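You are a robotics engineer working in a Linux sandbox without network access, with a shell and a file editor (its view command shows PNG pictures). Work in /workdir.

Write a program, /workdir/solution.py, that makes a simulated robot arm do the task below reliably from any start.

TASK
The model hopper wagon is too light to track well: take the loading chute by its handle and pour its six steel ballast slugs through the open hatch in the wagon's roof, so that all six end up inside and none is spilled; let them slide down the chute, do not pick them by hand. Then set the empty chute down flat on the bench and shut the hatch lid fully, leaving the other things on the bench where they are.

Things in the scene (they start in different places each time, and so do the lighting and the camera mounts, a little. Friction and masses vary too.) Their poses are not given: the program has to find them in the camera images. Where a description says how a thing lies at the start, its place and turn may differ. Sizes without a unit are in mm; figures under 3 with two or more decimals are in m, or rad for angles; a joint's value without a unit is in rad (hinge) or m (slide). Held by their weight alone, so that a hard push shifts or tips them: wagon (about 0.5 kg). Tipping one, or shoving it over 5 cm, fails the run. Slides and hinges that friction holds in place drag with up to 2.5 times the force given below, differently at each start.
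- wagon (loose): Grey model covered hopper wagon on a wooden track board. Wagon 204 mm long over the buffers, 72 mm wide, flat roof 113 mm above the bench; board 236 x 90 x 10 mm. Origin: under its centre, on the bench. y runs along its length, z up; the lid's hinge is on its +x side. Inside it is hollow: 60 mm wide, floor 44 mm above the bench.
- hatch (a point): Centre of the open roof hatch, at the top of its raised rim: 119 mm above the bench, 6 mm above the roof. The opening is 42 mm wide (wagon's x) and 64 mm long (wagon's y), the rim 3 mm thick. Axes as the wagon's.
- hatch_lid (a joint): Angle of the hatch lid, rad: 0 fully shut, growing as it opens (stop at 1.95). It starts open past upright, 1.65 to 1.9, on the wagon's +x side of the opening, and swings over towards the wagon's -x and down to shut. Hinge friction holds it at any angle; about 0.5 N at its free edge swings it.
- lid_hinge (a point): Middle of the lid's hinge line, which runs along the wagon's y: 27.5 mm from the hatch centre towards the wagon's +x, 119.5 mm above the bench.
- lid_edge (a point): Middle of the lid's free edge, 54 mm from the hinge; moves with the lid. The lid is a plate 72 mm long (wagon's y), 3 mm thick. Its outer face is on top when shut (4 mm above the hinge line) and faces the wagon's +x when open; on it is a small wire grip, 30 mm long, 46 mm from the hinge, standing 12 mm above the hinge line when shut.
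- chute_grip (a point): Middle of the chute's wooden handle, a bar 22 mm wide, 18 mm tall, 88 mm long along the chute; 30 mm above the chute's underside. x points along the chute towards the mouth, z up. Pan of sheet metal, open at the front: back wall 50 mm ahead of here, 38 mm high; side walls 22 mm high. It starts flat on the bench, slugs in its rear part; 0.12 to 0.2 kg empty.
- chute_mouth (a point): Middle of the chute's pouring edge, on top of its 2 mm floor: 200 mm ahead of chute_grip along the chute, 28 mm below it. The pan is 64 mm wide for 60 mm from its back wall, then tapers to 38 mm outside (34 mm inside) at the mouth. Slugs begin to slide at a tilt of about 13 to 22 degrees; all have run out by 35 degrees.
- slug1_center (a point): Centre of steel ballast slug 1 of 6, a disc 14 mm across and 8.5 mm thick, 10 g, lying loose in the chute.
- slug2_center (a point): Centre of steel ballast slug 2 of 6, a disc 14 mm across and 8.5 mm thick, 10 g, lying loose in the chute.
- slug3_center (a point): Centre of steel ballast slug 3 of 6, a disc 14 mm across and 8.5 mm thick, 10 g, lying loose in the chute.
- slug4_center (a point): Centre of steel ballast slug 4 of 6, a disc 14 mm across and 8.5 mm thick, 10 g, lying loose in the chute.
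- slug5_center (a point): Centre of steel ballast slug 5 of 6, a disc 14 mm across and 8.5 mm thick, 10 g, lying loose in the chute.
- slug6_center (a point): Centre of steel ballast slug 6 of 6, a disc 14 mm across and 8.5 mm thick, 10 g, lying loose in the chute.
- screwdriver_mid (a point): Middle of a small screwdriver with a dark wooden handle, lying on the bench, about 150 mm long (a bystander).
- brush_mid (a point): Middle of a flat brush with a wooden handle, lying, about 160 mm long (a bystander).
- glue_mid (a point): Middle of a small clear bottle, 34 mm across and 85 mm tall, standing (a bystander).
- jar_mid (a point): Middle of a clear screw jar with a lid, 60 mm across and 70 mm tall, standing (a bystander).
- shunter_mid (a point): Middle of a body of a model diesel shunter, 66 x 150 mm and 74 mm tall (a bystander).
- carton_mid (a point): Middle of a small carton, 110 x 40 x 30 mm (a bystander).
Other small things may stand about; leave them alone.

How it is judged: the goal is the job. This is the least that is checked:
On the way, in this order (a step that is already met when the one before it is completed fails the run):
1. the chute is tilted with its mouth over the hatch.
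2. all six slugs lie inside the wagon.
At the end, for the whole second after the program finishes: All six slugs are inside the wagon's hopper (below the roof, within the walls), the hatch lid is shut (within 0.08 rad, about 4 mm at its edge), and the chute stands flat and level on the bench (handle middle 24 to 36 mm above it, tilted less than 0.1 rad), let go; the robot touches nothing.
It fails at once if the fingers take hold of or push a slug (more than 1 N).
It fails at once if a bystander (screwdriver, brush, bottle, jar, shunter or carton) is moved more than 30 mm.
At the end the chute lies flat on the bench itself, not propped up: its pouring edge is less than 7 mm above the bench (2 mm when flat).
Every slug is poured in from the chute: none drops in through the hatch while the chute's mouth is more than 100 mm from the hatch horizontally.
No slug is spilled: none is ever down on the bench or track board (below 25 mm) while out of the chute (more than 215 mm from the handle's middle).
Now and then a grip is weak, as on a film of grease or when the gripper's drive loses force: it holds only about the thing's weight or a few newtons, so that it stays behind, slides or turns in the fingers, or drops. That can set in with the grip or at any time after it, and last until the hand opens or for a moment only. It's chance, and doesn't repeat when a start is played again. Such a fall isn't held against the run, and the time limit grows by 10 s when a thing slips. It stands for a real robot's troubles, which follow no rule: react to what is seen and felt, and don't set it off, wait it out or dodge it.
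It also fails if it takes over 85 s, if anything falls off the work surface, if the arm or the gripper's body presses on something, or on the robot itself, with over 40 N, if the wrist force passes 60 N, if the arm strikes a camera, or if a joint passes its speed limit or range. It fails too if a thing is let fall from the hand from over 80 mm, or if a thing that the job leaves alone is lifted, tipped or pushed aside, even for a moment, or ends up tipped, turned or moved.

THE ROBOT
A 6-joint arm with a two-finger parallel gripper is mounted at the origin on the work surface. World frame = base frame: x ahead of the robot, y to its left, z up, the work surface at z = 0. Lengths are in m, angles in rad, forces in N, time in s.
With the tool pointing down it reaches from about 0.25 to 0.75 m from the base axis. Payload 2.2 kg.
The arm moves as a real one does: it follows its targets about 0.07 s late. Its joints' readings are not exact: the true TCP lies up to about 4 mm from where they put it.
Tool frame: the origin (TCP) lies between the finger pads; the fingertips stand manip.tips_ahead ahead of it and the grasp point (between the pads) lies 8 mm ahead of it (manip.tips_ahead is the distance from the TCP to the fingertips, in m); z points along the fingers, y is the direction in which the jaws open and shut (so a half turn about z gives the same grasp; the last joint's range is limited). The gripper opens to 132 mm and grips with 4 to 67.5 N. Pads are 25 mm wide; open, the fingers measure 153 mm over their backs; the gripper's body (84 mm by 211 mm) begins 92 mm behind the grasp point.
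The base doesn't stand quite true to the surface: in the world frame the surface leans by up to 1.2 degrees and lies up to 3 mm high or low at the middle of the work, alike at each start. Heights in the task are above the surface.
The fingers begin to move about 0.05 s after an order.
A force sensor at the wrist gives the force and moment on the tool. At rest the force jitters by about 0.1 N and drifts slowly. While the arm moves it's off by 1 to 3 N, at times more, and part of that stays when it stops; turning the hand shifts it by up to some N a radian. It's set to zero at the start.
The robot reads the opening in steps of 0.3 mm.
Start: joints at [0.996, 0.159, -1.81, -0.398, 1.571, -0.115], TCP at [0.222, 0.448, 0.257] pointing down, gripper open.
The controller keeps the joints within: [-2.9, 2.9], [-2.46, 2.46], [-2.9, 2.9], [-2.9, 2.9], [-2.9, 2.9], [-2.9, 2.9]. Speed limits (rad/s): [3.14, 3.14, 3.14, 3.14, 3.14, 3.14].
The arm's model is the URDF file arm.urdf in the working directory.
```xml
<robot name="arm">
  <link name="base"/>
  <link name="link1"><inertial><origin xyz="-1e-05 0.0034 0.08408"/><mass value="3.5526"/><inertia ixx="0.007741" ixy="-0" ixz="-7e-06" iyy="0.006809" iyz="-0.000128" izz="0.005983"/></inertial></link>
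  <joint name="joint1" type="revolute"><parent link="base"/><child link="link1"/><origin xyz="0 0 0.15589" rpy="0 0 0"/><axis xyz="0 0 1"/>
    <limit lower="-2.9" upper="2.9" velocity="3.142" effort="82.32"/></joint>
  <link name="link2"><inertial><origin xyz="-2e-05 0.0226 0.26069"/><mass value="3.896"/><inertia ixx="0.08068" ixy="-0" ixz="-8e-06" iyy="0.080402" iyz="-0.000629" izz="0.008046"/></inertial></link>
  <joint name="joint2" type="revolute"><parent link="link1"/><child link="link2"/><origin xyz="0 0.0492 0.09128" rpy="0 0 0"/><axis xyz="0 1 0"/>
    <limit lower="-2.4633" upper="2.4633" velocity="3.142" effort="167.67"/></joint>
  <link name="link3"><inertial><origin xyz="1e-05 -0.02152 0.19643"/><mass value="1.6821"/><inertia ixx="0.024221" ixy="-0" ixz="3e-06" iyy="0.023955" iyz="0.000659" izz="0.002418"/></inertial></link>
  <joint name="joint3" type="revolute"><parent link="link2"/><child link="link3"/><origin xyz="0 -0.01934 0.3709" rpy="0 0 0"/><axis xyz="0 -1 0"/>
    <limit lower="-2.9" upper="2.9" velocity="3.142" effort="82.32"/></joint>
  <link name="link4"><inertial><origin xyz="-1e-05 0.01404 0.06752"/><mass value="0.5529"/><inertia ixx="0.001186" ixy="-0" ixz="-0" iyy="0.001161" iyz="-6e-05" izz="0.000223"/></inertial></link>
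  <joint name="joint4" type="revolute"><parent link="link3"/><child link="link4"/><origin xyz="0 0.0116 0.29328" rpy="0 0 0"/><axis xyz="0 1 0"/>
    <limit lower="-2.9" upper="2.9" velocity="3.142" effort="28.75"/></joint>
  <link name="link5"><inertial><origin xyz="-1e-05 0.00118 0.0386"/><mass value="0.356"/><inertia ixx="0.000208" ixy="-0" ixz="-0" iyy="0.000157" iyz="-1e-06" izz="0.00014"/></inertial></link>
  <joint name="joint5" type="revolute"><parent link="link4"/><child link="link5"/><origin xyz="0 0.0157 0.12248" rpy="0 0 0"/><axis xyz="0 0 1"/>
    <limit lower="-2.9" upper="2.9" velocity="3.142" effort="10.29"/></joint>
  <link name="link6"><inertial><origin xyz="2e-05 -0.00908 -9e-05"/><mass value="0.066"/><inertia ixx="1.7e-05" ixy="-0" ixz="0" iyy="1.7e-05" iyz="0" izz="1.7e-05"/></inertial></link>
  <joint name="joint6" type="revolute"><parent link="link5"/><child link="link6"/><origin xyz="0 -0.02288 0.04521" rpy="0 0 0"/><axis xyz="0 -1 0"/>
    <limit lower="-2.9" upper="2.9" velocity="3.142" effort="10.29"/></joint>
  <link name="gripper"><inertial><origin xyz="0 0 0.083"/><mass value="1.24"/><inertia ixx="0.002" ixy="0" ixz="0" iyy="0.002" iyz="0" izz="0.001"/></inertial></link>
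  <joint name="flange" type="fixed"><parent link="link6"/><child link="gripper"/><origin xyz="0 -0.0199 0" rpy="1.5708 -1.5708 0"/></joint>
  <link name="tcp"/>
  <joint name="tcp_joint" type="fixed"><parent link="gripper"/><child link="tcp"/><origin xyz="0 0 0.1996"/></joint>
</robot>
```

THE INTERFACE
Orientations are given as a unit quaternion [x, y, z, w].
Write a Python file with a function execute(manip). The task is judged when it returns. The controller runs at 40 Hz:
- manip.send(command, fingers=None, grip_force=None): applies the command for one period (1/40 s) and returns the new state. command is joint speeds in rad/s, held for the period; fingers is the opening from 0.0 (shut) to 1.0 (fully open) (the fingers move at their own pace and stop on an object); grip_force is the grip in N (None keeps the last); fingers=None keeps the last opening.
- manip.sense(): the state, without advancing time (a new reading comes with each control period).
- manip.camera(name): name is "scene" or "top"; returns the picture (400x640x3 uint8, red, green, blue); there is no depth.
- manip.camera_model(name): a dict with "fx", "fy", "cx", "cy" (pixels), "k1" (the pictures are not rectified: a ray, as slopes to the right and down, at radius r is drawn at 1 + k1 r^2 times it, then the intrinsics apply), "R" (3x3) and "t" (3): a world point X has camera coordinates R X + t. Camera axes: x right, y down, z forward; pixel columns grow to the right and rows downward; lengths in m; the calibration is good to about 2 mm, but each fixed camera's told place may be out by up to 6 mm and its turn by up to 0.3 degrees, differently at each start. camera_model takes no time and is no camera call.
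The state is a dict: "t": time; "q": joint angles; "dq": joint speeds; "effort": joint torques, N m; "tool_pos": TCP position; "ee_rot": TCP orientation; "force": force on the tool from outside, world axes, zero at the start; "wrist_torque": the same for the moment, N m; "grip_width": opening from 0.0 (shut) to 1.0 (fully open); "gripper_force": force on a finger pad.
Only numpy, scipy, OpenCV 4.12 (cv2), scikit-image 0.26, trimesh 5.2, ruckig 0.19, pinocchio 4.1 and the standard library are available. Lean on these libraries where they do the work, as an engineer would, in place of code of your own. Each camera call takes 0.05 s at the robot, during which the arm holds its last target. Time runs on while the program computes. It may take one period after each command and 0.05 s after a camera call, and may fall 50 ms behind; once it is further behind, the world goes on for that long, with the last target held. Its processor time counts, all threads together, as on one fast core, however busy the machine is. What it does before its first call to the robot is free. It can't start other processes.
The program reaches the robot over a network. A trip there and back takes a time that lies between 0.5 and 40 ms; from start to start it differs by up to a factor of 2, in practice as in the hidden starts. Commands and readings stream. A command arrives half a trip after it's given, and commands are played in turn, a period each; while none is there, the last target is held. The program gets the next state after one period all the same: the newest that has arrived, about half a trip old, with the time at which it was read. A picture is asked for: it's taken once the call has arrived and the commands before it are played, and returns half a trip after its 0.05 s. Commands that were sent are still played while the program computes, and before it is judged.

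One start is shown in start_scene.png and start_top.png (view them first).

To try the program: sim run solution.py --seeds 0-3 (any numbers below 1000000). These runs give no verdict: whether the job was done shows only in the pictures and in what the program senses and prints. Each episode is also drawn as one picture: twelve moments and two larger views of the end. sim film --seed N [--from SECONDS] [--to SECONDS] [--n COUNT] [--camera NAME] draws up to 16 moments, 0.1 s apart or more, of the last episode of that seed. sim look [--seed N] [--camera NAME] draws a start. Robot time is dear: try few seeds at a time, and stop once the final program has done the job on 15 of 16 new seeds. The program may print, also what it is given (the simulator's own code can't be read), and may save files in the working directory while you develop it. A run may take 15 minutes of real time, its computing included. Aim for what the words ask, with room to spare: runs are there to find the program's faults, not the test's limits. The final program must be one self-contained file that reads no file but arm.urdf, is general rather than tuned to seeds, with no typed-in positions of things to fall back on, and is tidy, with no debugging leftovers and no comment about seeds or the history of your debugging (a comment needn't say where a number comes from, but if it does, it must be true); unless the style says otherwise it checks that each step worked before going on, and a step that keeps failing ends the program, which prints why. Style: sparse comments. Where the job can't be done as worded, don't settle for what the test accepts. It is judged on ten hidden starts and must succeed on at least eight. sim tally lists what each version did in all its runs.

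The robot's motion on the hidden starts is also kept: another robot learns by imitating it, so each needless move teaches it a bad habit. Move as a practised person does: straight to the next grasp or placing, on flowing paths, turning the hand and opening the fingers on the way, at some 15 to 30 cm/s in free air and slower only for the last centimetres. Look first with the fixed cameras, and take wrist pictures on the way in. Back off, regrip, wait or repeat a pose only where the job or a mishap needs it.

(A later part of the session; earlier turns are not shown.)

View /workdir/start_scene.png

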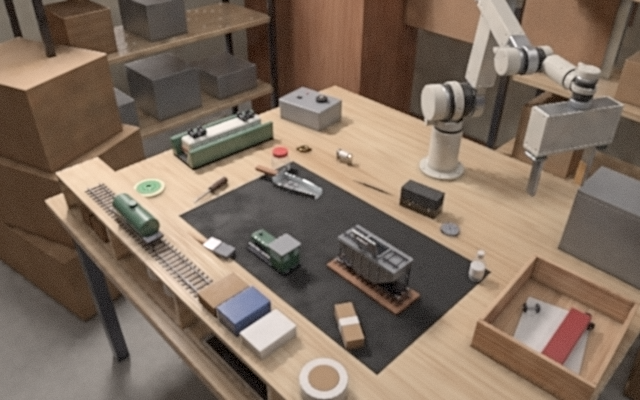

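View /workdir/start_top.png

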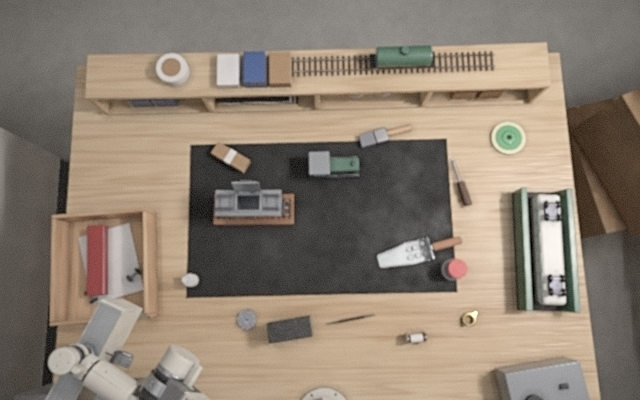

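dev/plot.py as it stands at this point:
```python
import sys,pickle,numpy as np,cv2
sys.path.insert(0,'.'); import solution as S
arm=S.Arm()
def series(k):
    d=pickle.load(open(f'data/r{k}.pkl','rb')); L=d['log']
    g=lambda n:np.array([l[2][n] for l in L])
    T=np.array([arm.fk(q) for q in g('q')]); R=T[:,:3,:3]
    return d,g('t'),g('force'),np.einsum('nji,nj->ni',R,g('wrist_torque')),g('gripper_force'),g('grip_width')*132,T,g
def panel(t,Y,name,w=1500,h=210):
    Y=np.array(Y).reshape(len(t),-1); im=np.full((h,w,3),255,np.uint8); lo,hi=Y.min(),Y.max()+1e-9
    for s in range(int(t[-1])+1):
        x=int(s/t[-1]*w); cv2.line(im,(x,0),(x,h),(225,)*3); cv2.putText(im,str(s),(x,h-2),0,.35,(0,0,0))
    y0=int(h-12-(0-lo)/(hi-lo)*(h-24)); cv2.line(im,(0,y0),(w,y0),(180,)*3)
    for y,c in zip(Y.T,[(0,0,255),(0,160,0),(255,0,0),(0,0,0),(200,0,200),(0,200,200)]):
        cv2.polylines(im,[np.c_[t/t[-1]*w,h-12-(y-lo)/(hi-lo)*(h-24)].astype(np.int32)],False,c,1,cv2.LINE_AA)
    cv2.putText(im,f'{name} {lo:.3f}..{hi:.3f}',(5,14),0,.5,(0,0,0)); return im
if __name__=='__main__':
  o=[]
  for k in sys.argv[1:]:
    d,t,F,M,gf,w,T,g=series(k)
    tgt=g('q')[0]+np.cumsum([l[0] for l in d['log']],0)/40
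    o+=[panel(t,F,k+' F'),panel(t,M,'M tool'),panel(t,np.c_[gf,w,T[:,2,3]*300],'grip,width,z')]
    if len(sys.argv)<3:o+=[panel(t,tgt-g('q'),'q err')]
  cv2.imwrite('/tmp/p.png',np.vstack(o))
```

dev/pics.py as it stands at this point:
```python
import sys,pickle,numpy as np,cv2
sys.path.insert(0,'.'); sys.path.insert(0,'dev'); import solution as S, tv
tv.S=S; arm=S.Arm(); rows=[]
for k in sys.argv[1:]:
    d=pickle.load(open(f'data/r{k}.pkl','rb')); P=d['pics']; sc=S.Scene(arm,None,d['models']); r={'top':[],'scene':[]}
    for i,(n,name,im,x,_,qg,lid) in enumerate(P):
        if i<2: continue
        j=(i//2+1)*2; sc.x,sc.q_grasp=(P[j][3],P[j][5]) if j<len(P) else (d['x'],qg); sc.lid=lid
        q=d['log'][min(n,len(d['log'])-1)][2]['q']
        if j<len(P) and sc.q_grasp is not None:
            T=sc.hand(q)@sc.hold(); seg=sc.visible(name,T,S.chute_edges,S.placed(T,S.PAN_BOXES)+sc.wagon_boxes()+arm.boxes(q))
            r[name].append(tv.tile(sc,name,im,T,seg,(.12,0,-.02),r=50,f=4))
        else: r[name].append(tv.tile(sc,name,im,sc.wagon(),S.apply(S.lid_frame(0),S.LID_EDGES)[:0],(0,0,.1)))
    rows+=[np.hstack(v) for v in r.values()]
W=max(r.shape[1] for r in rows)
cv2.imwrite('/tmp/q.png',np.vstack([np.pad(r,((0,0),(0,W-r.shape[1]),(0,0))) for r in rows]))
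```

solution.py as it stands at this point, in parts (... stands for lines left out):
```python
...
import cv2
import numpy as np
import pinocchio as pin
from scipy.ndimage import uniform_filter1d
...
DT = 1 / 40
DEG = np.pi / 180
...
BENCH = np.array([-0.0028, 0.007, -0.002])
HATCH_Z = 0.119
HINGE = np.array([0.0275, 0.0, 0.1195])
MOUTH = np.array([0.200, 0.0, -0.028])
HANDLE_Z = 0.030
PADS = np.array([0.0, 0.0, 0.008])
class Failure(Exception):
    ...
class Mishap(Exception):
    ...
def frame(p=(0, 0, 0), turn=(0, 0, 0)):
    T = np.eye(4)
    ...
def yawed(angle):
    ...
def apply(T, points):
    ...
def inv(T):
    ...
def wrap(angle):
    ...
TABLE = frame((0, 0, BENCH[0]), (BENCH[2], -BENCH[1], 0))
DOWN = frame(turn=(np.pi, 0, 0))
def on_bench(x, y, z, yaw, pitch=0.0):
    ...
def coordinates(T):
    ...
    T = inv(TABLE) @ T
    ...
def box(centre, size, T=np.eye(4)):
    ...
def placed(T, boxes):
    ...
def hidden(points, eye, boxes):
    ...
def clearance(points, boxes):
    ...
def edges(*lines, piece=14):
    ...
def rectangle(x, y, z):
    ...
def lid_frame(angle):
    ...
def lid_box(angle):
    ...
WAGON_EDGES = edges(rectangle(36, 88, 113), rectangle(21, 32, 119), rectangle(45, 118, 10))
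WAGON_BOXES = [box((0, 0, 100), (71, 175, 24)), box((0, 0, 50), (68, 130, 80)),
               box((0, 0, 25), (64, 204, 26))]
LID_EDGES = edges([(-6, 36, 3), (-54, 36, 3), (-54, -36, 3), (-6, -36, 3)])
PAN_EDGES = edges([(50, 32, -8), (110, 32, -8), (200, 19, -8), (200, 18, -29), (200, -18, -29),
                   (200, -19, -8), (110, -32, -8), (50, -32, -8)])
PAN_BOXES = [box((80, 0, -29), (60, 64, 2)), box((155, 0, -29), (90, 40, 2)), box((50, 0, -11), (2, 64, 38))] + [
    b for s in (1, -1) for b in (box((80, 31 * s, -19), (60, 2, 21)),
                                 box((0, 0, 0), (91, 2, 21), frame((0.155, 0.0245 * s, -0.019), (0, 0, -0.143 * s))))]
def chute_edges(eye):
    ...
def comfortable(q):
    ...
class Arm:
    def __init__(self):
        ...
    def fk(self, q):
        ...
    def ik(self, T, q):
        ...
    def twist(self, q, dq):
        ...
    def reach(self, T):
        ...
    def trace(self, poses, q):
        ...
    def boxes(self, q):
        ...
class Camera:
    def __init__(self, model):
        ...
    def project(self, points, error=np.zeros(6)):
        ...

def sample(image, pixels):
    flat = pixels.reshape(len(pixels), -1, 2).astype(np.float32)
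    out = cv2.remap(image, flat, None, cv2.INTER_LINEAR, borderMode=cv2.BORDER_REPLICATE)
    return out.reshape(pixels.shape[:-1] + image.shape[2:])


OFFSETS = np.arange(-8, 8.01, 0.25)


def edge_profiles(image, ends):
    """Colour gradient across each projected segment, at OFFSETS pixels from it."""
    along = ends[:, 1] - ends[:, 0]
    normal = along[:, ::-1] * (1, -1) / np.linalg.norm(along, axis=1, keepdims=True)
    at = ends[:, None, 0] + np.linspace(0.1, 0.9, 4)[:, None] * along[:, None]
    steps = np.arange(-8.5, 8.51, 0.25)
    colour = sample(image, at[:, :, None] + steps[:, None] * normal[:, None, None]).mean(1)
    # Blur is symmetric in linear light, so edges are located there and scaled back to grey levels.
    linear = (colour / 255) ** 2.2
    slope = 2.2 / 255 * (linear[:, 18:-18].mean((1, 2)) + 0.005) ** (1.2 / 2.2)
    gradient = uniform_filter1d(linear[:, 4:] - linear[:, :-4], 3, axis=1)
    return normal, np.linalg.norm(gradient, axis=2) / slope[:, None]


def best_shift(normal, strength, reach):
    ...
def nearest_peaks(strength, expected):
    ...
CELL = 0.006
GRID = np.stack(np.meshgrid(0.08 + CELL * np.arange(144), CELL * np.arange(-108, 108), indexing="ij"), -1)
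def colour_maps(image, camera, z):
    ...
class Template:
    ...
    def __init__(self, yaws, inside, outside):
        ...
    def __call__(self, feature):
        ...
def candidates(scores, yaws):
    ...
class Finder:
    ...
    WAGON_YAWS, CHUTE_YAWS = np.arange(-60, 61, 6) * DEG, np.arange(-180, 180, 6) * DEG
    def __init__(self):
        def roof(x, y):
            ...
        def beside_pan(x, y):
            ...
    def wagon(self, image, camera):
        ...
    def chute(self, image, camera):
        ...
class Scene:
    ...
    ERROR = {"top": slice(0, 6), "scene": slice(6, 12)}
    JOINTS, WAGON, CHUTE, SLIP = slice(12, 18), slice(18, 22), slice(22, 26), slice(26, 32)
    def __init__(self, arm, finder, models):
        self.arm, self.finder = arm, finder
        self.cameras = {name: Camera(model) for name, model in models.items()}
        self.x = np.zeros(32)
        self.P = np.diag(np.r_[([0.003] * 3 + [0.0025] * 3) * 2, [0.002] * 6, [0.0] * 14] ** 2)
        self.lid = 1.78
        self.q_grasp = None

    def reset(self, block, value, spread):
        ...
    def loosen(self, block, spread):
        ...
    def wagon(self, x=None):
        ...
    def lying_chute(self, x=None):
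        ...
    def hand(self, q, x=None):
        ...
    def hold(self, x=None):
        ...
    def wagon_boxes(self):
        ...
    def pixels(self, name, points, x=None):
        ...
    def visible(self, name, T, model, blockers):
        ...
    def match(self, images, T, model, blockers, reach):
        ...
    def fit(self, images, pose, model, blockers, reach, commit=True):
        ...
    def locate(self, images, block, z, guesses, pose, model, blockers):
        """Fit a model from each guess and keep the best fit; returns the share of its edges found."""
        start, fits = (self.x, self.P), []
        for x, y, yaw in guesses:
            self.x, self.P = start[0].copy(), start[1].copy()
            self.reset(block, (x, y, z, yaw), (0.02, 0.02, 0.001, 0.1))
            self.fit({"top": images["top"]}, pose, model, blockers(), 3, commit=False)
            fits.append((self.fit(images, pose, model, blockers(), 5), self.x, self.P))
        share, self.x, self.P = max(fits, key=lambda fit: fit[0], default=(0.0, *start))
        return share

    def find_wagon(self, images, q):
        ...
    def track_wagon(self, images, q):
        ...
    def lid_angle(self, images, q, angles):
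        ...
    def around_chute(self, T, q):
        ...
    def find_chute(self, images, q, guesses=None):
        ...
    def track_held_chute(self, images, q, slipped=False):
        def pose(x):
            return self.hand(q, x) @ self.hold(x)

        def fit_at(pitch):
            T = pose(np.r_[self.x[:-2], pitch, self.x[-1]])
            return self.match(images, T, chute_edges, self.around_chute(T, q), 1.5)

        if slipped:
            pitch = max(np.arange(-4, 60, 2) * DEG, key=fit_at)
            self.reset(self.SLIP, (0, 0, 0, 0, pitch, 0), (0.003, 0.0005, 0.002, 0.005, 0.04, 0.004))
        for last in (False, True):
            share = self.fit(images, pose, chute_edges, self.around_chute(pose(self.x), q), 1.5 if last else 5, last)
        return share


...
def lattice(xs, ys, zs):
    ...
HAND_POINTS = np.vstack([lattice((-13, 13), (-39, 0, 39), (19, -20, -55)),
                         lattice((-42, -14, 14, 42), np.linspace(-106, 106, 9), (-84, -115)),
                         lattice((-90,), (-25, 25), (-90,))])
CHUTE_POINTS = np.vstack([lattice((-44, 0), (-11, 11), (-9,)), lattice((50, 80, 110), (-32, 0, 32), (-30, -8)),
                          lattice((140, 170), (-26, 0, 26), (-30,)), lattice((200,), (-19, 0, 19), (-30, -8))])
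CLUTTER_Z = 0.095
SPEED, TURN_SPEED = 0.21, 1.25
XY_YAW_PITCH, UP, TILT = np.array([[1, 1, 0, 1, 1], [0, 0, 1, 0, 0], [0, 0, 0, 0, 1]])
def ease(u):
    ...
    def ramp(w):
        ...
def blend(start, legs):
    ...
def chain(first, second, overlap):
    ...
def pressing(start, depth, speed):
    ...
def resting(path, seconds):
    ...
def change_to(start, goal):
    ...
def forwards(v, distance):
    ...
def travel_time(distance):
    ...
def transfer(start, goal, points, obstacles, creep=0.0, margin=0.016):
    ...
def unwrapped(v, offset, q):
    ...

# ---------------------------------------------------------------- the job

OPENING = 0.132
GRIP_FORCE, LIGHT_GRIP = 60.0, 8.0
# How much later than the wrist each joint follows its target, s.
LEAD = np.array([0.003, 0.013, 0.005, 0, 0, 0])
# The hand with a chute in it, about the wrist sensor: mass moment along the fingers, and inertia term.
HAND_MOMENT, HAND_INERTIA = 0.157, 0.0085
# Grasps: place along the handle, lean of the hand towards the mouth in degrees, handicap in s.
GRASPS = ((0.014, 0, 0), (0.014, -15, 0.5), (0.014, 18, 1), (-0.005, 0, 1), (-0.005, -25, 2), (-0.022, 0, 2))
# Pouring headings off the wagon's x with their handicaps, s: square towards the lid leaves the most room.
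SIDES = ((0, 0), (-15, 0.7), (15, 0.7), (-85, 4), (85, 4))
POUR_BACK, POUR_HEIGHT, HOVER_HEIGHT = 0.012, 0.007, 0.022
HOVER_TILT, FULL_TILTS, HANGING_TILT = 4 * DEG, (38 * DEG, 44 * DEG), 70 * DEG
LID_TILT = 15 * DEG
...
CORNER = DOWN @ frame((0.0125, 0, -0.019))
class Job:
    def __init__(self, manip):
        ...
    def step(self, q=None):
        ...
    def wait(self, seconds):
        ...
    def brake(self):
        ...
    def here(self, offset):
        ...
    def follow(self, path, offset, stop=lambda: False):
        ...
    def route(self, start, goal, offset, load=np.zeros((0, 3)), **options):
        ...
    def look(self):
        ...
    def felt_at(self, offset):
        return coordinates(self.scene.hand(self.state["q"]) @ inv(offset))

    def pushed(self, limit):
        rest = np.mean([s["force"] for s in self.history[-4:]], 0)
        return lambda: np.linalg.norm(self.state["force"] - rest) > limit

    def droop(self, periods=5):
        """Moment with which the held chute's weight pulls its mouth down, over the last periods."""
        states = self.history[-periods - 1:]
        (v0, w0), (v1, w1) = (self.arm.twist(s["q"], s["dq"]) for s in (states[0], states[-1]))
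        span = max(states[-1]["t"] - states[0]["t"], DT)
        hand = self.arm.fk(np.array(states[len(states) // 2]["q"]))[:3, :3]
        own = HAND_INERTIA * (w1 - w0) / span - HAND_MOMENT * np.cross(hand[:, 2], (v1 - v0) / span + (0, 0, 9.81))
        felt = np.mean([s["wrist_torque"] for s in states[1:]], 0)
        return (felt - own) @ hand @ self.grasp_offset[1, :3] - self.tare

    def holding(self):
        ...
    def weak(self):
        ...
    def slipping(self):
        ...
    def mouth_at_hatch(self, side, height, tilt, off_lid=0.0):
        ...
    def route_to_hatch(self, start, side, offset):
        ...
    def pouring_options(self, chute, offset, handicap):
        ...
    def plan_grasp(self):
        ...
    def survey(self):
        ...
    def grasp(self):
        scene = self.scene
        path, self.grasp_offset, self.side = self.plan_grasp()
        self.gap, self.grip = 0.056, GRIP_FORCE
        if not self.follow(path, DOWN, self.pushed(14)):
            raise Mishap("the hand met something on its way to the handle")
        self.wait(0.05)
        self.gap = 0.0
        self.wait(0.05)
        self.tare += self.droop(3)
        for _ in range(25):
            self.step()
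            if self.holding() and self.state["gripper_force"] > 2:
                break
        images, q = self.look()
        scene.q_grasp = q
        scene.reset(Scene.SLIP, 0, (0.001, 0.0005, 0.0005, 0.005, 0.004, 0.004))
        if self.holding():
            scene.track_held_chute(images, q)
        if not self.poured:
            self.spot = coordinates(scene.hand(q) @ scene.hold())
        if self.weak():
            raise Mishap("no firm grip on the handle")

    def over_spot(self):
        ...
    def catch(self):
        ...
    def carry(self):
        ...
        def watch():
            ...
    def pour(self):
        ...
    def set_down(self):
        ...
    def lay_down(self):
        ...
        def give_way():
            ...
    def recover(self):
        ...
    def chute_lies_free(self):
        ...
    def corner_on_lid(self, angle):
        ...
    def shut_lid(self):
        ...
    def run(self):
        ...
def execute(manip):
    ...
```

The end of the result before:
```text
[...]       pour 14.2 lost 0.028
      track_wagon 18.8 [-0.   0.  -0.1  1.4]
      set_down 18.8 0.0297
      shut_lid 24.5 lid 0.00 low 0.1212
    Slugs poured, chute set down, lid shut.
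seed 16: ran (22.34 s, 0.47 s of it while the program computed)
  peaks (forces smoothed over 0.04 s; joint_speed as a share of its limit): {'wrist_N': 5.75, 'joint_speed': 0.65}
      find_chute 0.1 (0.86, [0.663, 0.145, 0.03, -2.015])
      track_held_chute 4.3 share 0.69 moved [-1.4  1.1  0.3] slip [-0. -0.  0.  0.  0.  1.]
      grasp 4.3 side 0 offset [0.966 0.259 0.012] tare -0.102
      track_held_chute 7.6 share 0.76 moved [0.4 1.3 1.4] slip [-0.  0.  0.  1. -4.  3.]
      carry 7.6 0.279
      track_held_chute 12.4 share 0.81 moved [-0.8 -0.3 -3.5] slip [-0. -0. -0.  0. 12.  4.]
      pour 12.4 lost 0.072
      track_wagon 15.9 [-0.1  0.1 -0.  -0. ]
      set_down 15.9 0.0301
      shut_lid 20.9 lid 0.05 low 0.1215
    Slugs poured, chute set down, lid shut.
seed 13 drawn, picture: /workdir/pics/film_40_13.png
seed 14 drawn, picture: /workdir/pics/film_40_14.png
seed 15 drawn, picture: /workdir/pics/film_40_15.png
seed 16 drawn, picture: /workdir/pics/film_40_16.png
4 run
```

```bash
cd /workdir; python - <<'E'
s=open('dev/p2.py').read()
s=s.replace('''# The hand with a chute in it, about the wrist sensor: mass moment along the fingers, and inertia term.
HAND_MOMENT, HAND_INERTIA = 0.157, 0.0085''','''# About the wrist sensor: mass moments along the fingers of the hand and of a chute, and their inertia term.
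HAND_MOMENT, CHUTE_MOMENT, INERTIA = 0.118, 0.04, 0.0085''')
s=s.replace("def droop(self, periods=5):","def droop(self, periods=5, moment=HAND_MOMENT + CHUTE_MOMENT):").replace("own = HAND_INERTIA * (w1 - w0) / span - HAND_MOMENT * np","own = INERTIA * (w1 - w0) / span - moment * np").replace("self.tare += self.droop(3)","self.tare += self.droop(3, HAND_MOMENT)")
open('dev/p2.py','w').write(s)
s=open('dev/p1.py').read()
s=s.replace("([0.003] * 3 + [0.0025] * 3) * 2","([0.0035] * 3 + [0.003] * 3) * 2").replace("1.5 if last else 5, last","1.5 if last else 7, last").replace("blockers(), 5), self.x","blockers(), 7), self.x")
s=s.replace("OFFSETS = np.arange(-8, 8.01, 0.25)","OFFSETS = np.arange(-10, 10.01, 0.25)").replace("np.arange(-8.5, 8.51, 0.25)","np.arange(-10.5, 10.51, 0.25)").replace("linear[:, 18:-18]","linear[:, 22:-22]")
open('dev/p1.py','w').write(s)
E
cat dev/p1.py dev/p2.py > solution.py
cat > dev/replay.py <<'E'
import sys; sys.path.insert(0,'dev'); from plot import *
np.set_printoptions(precision=1,suppress=True,linewidth=200)
F=S.Finder(); rng=np.random.default_rng(0)
for k in sys.argv[1:]:
  d=pickle.load(open(f'data/r{k}.pkl','rb')); P=d['pics']; L=d['log']
  def pic(i): return {p[1]:p[2].astype(np.float32) for p in P[i:i+2]},L[P[i][0]][2]['q']
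  out=[]
  for trial in range(16):
    ms={}
    for n,m in d['models'].items():
      T=np.eye(4);T[:3,:3]=m['R'];T[:3,3]=m['t']; e=d['x'][S.Scene.ERROR[n]]
      if trial: T=S.frame(rng.uniform(-.006,.006,3),rng.uniform(-.0052,.0052,3))@S.frame(e[:3],e[3:])@T
      ms[n]=dict(m,R=T[:3,:3],t=T[:3,3])
    sc=S.Scene(arm,F,ms); a=sc.find_wagon(*pic(0)); b=sc.find_chute(*pic(0)); im,q=pic(2); sc.q_grasp=q
    sc.reset(sc.SLIP,0,(0.001, 0.0005, 0.0005, 0.005, 0.004, 0.004)); sc.track_held_chute(im,q)
    sc.loosen(sc.SLIP,(0.001, 0, 0.0005, 0, 0.008, 0)); im,q=pic(4)
    mo=lambda q:(S.apply(S.inv(sc.wagon())@sc.hand(q)@sc.hold(),S.MOUTH)-(0,0,.119))*1000
    m0=mo(q); c=sc.track_held_chute(im,q,k in('10','12')); qp=L[P[4][0]+85][2]['q']
    out.append(np.r_[mo(qp),np.linalg.norm(mo(q)-m0),a*100,b*100,c*100])
  out=np.array(out); print(k,'mouth',out[0,:3],'sd',out[:,:3].std(0),'maxdev',abs(out[:,:3]-np.median(out[:,:3],0)).max(0),'corr max %.0f'%out[:,3].max(),'min shares',out[:,4:].min(0))
E
export OMP_NUM_THREADS=1; python dev/replay.py 2 4 5 6 & python dev/replay.py 7 8 9 10 & python dev/replay.py 11 12 13 & python dev/replay.py 14 15 16; wait; python dev/plot.py 13 15 16; python dev/pics.py 13 15 16
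```

View /tmp/p.png

View /tmp/q.png

```text
14 mouth [-11.   -0.9   8. ] sd [0.6 0.3 0.8] maxdev [1.4 0.8 1.3] corr max 10 min shares [84.9 73.4 72.3]
15 mouth [-11.2   0.6   7.8] sd [0.2 0.2 0.7] maxdev [0.6 0.3 1.8] corr max 9 min shares [80.1 73.1 77.6]
16 mouth [-11.9  -2.5   6.8] sd [2.2 0.4 1.2] maxdev [7.2 0.9 4. ] corr max 14 min shares [83.9 79.5 69.8]
11 mouth [-11.4  -0.1   8.4] sd [0.5 0.2 0.5] maxdev [1.  0.4 1.1] corr max 13 min shares [84.5 78.5 78.8]
12 mouth [-12.4  -4.6   6.2] sd [0.5 0.2 0.5] maxdev [0.8 0.5 0.8] corr max 20 min shares [85.3 82.9 66.7]
13 mouth [-11.1  -2.6   7.3] sd [1.1 0.9 1.2] maxdev [2.9 2.3 3.3] corr max 15 min shares [84.6 78.2 77.6]
2 mouth [  0.4 -10.6   8.8] sd [0.2 0.4 0.4] maxdev [0.5 1.  0.8] corr max 10 min shares [82.8 78.2 88.1]
4 mouth [-12.1   1.7   9. ] sd [2.3 0.2 0.9] maxdev [6.9 0.4 2.4] corr max 12 min shares [86.7 77.3 55.6]
5 mouth [ 0.1 11.4  8.7] sd [0.7 1.2 1.1] maxdev [2.  4.  2.7] corr max 5 min shares [78.7 76.3 59.5]
6 mouth [  0.6 -11.8   8.8] sd [0.3 0.5 0.8] maxdev [0.5 1.  1.7] corr max 5 min shares [83.3 82.1 81. ]
7 mouth [-11.4  -0.2   7.5] sd [0.2 0.3 1.6] maxdev [0.5 0.7 3.6] corr max 12 min shares [81.1 72.7 77.6]
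8 mouth [ 1.2 13.6  9.9] sd [0.2 0.4 1.5] maxdev [0.4 0.9 3.3] corr max 4 min shares [85.3 78.7 76.2]
9 mouth [1.1 8.5 7.6] sd [0.2 1.4 0.8] maxdev [0.6 3.3 2.3] corr max 15 min shares [78.8 86.5 71.4]
10 mouth [ -1.  -18.5  -1.6] sd [0.3 0.3 0.7] maxdev [0.4 0.5 1.1] corr max 19 min shares [85.9 88.6 70.5]
```

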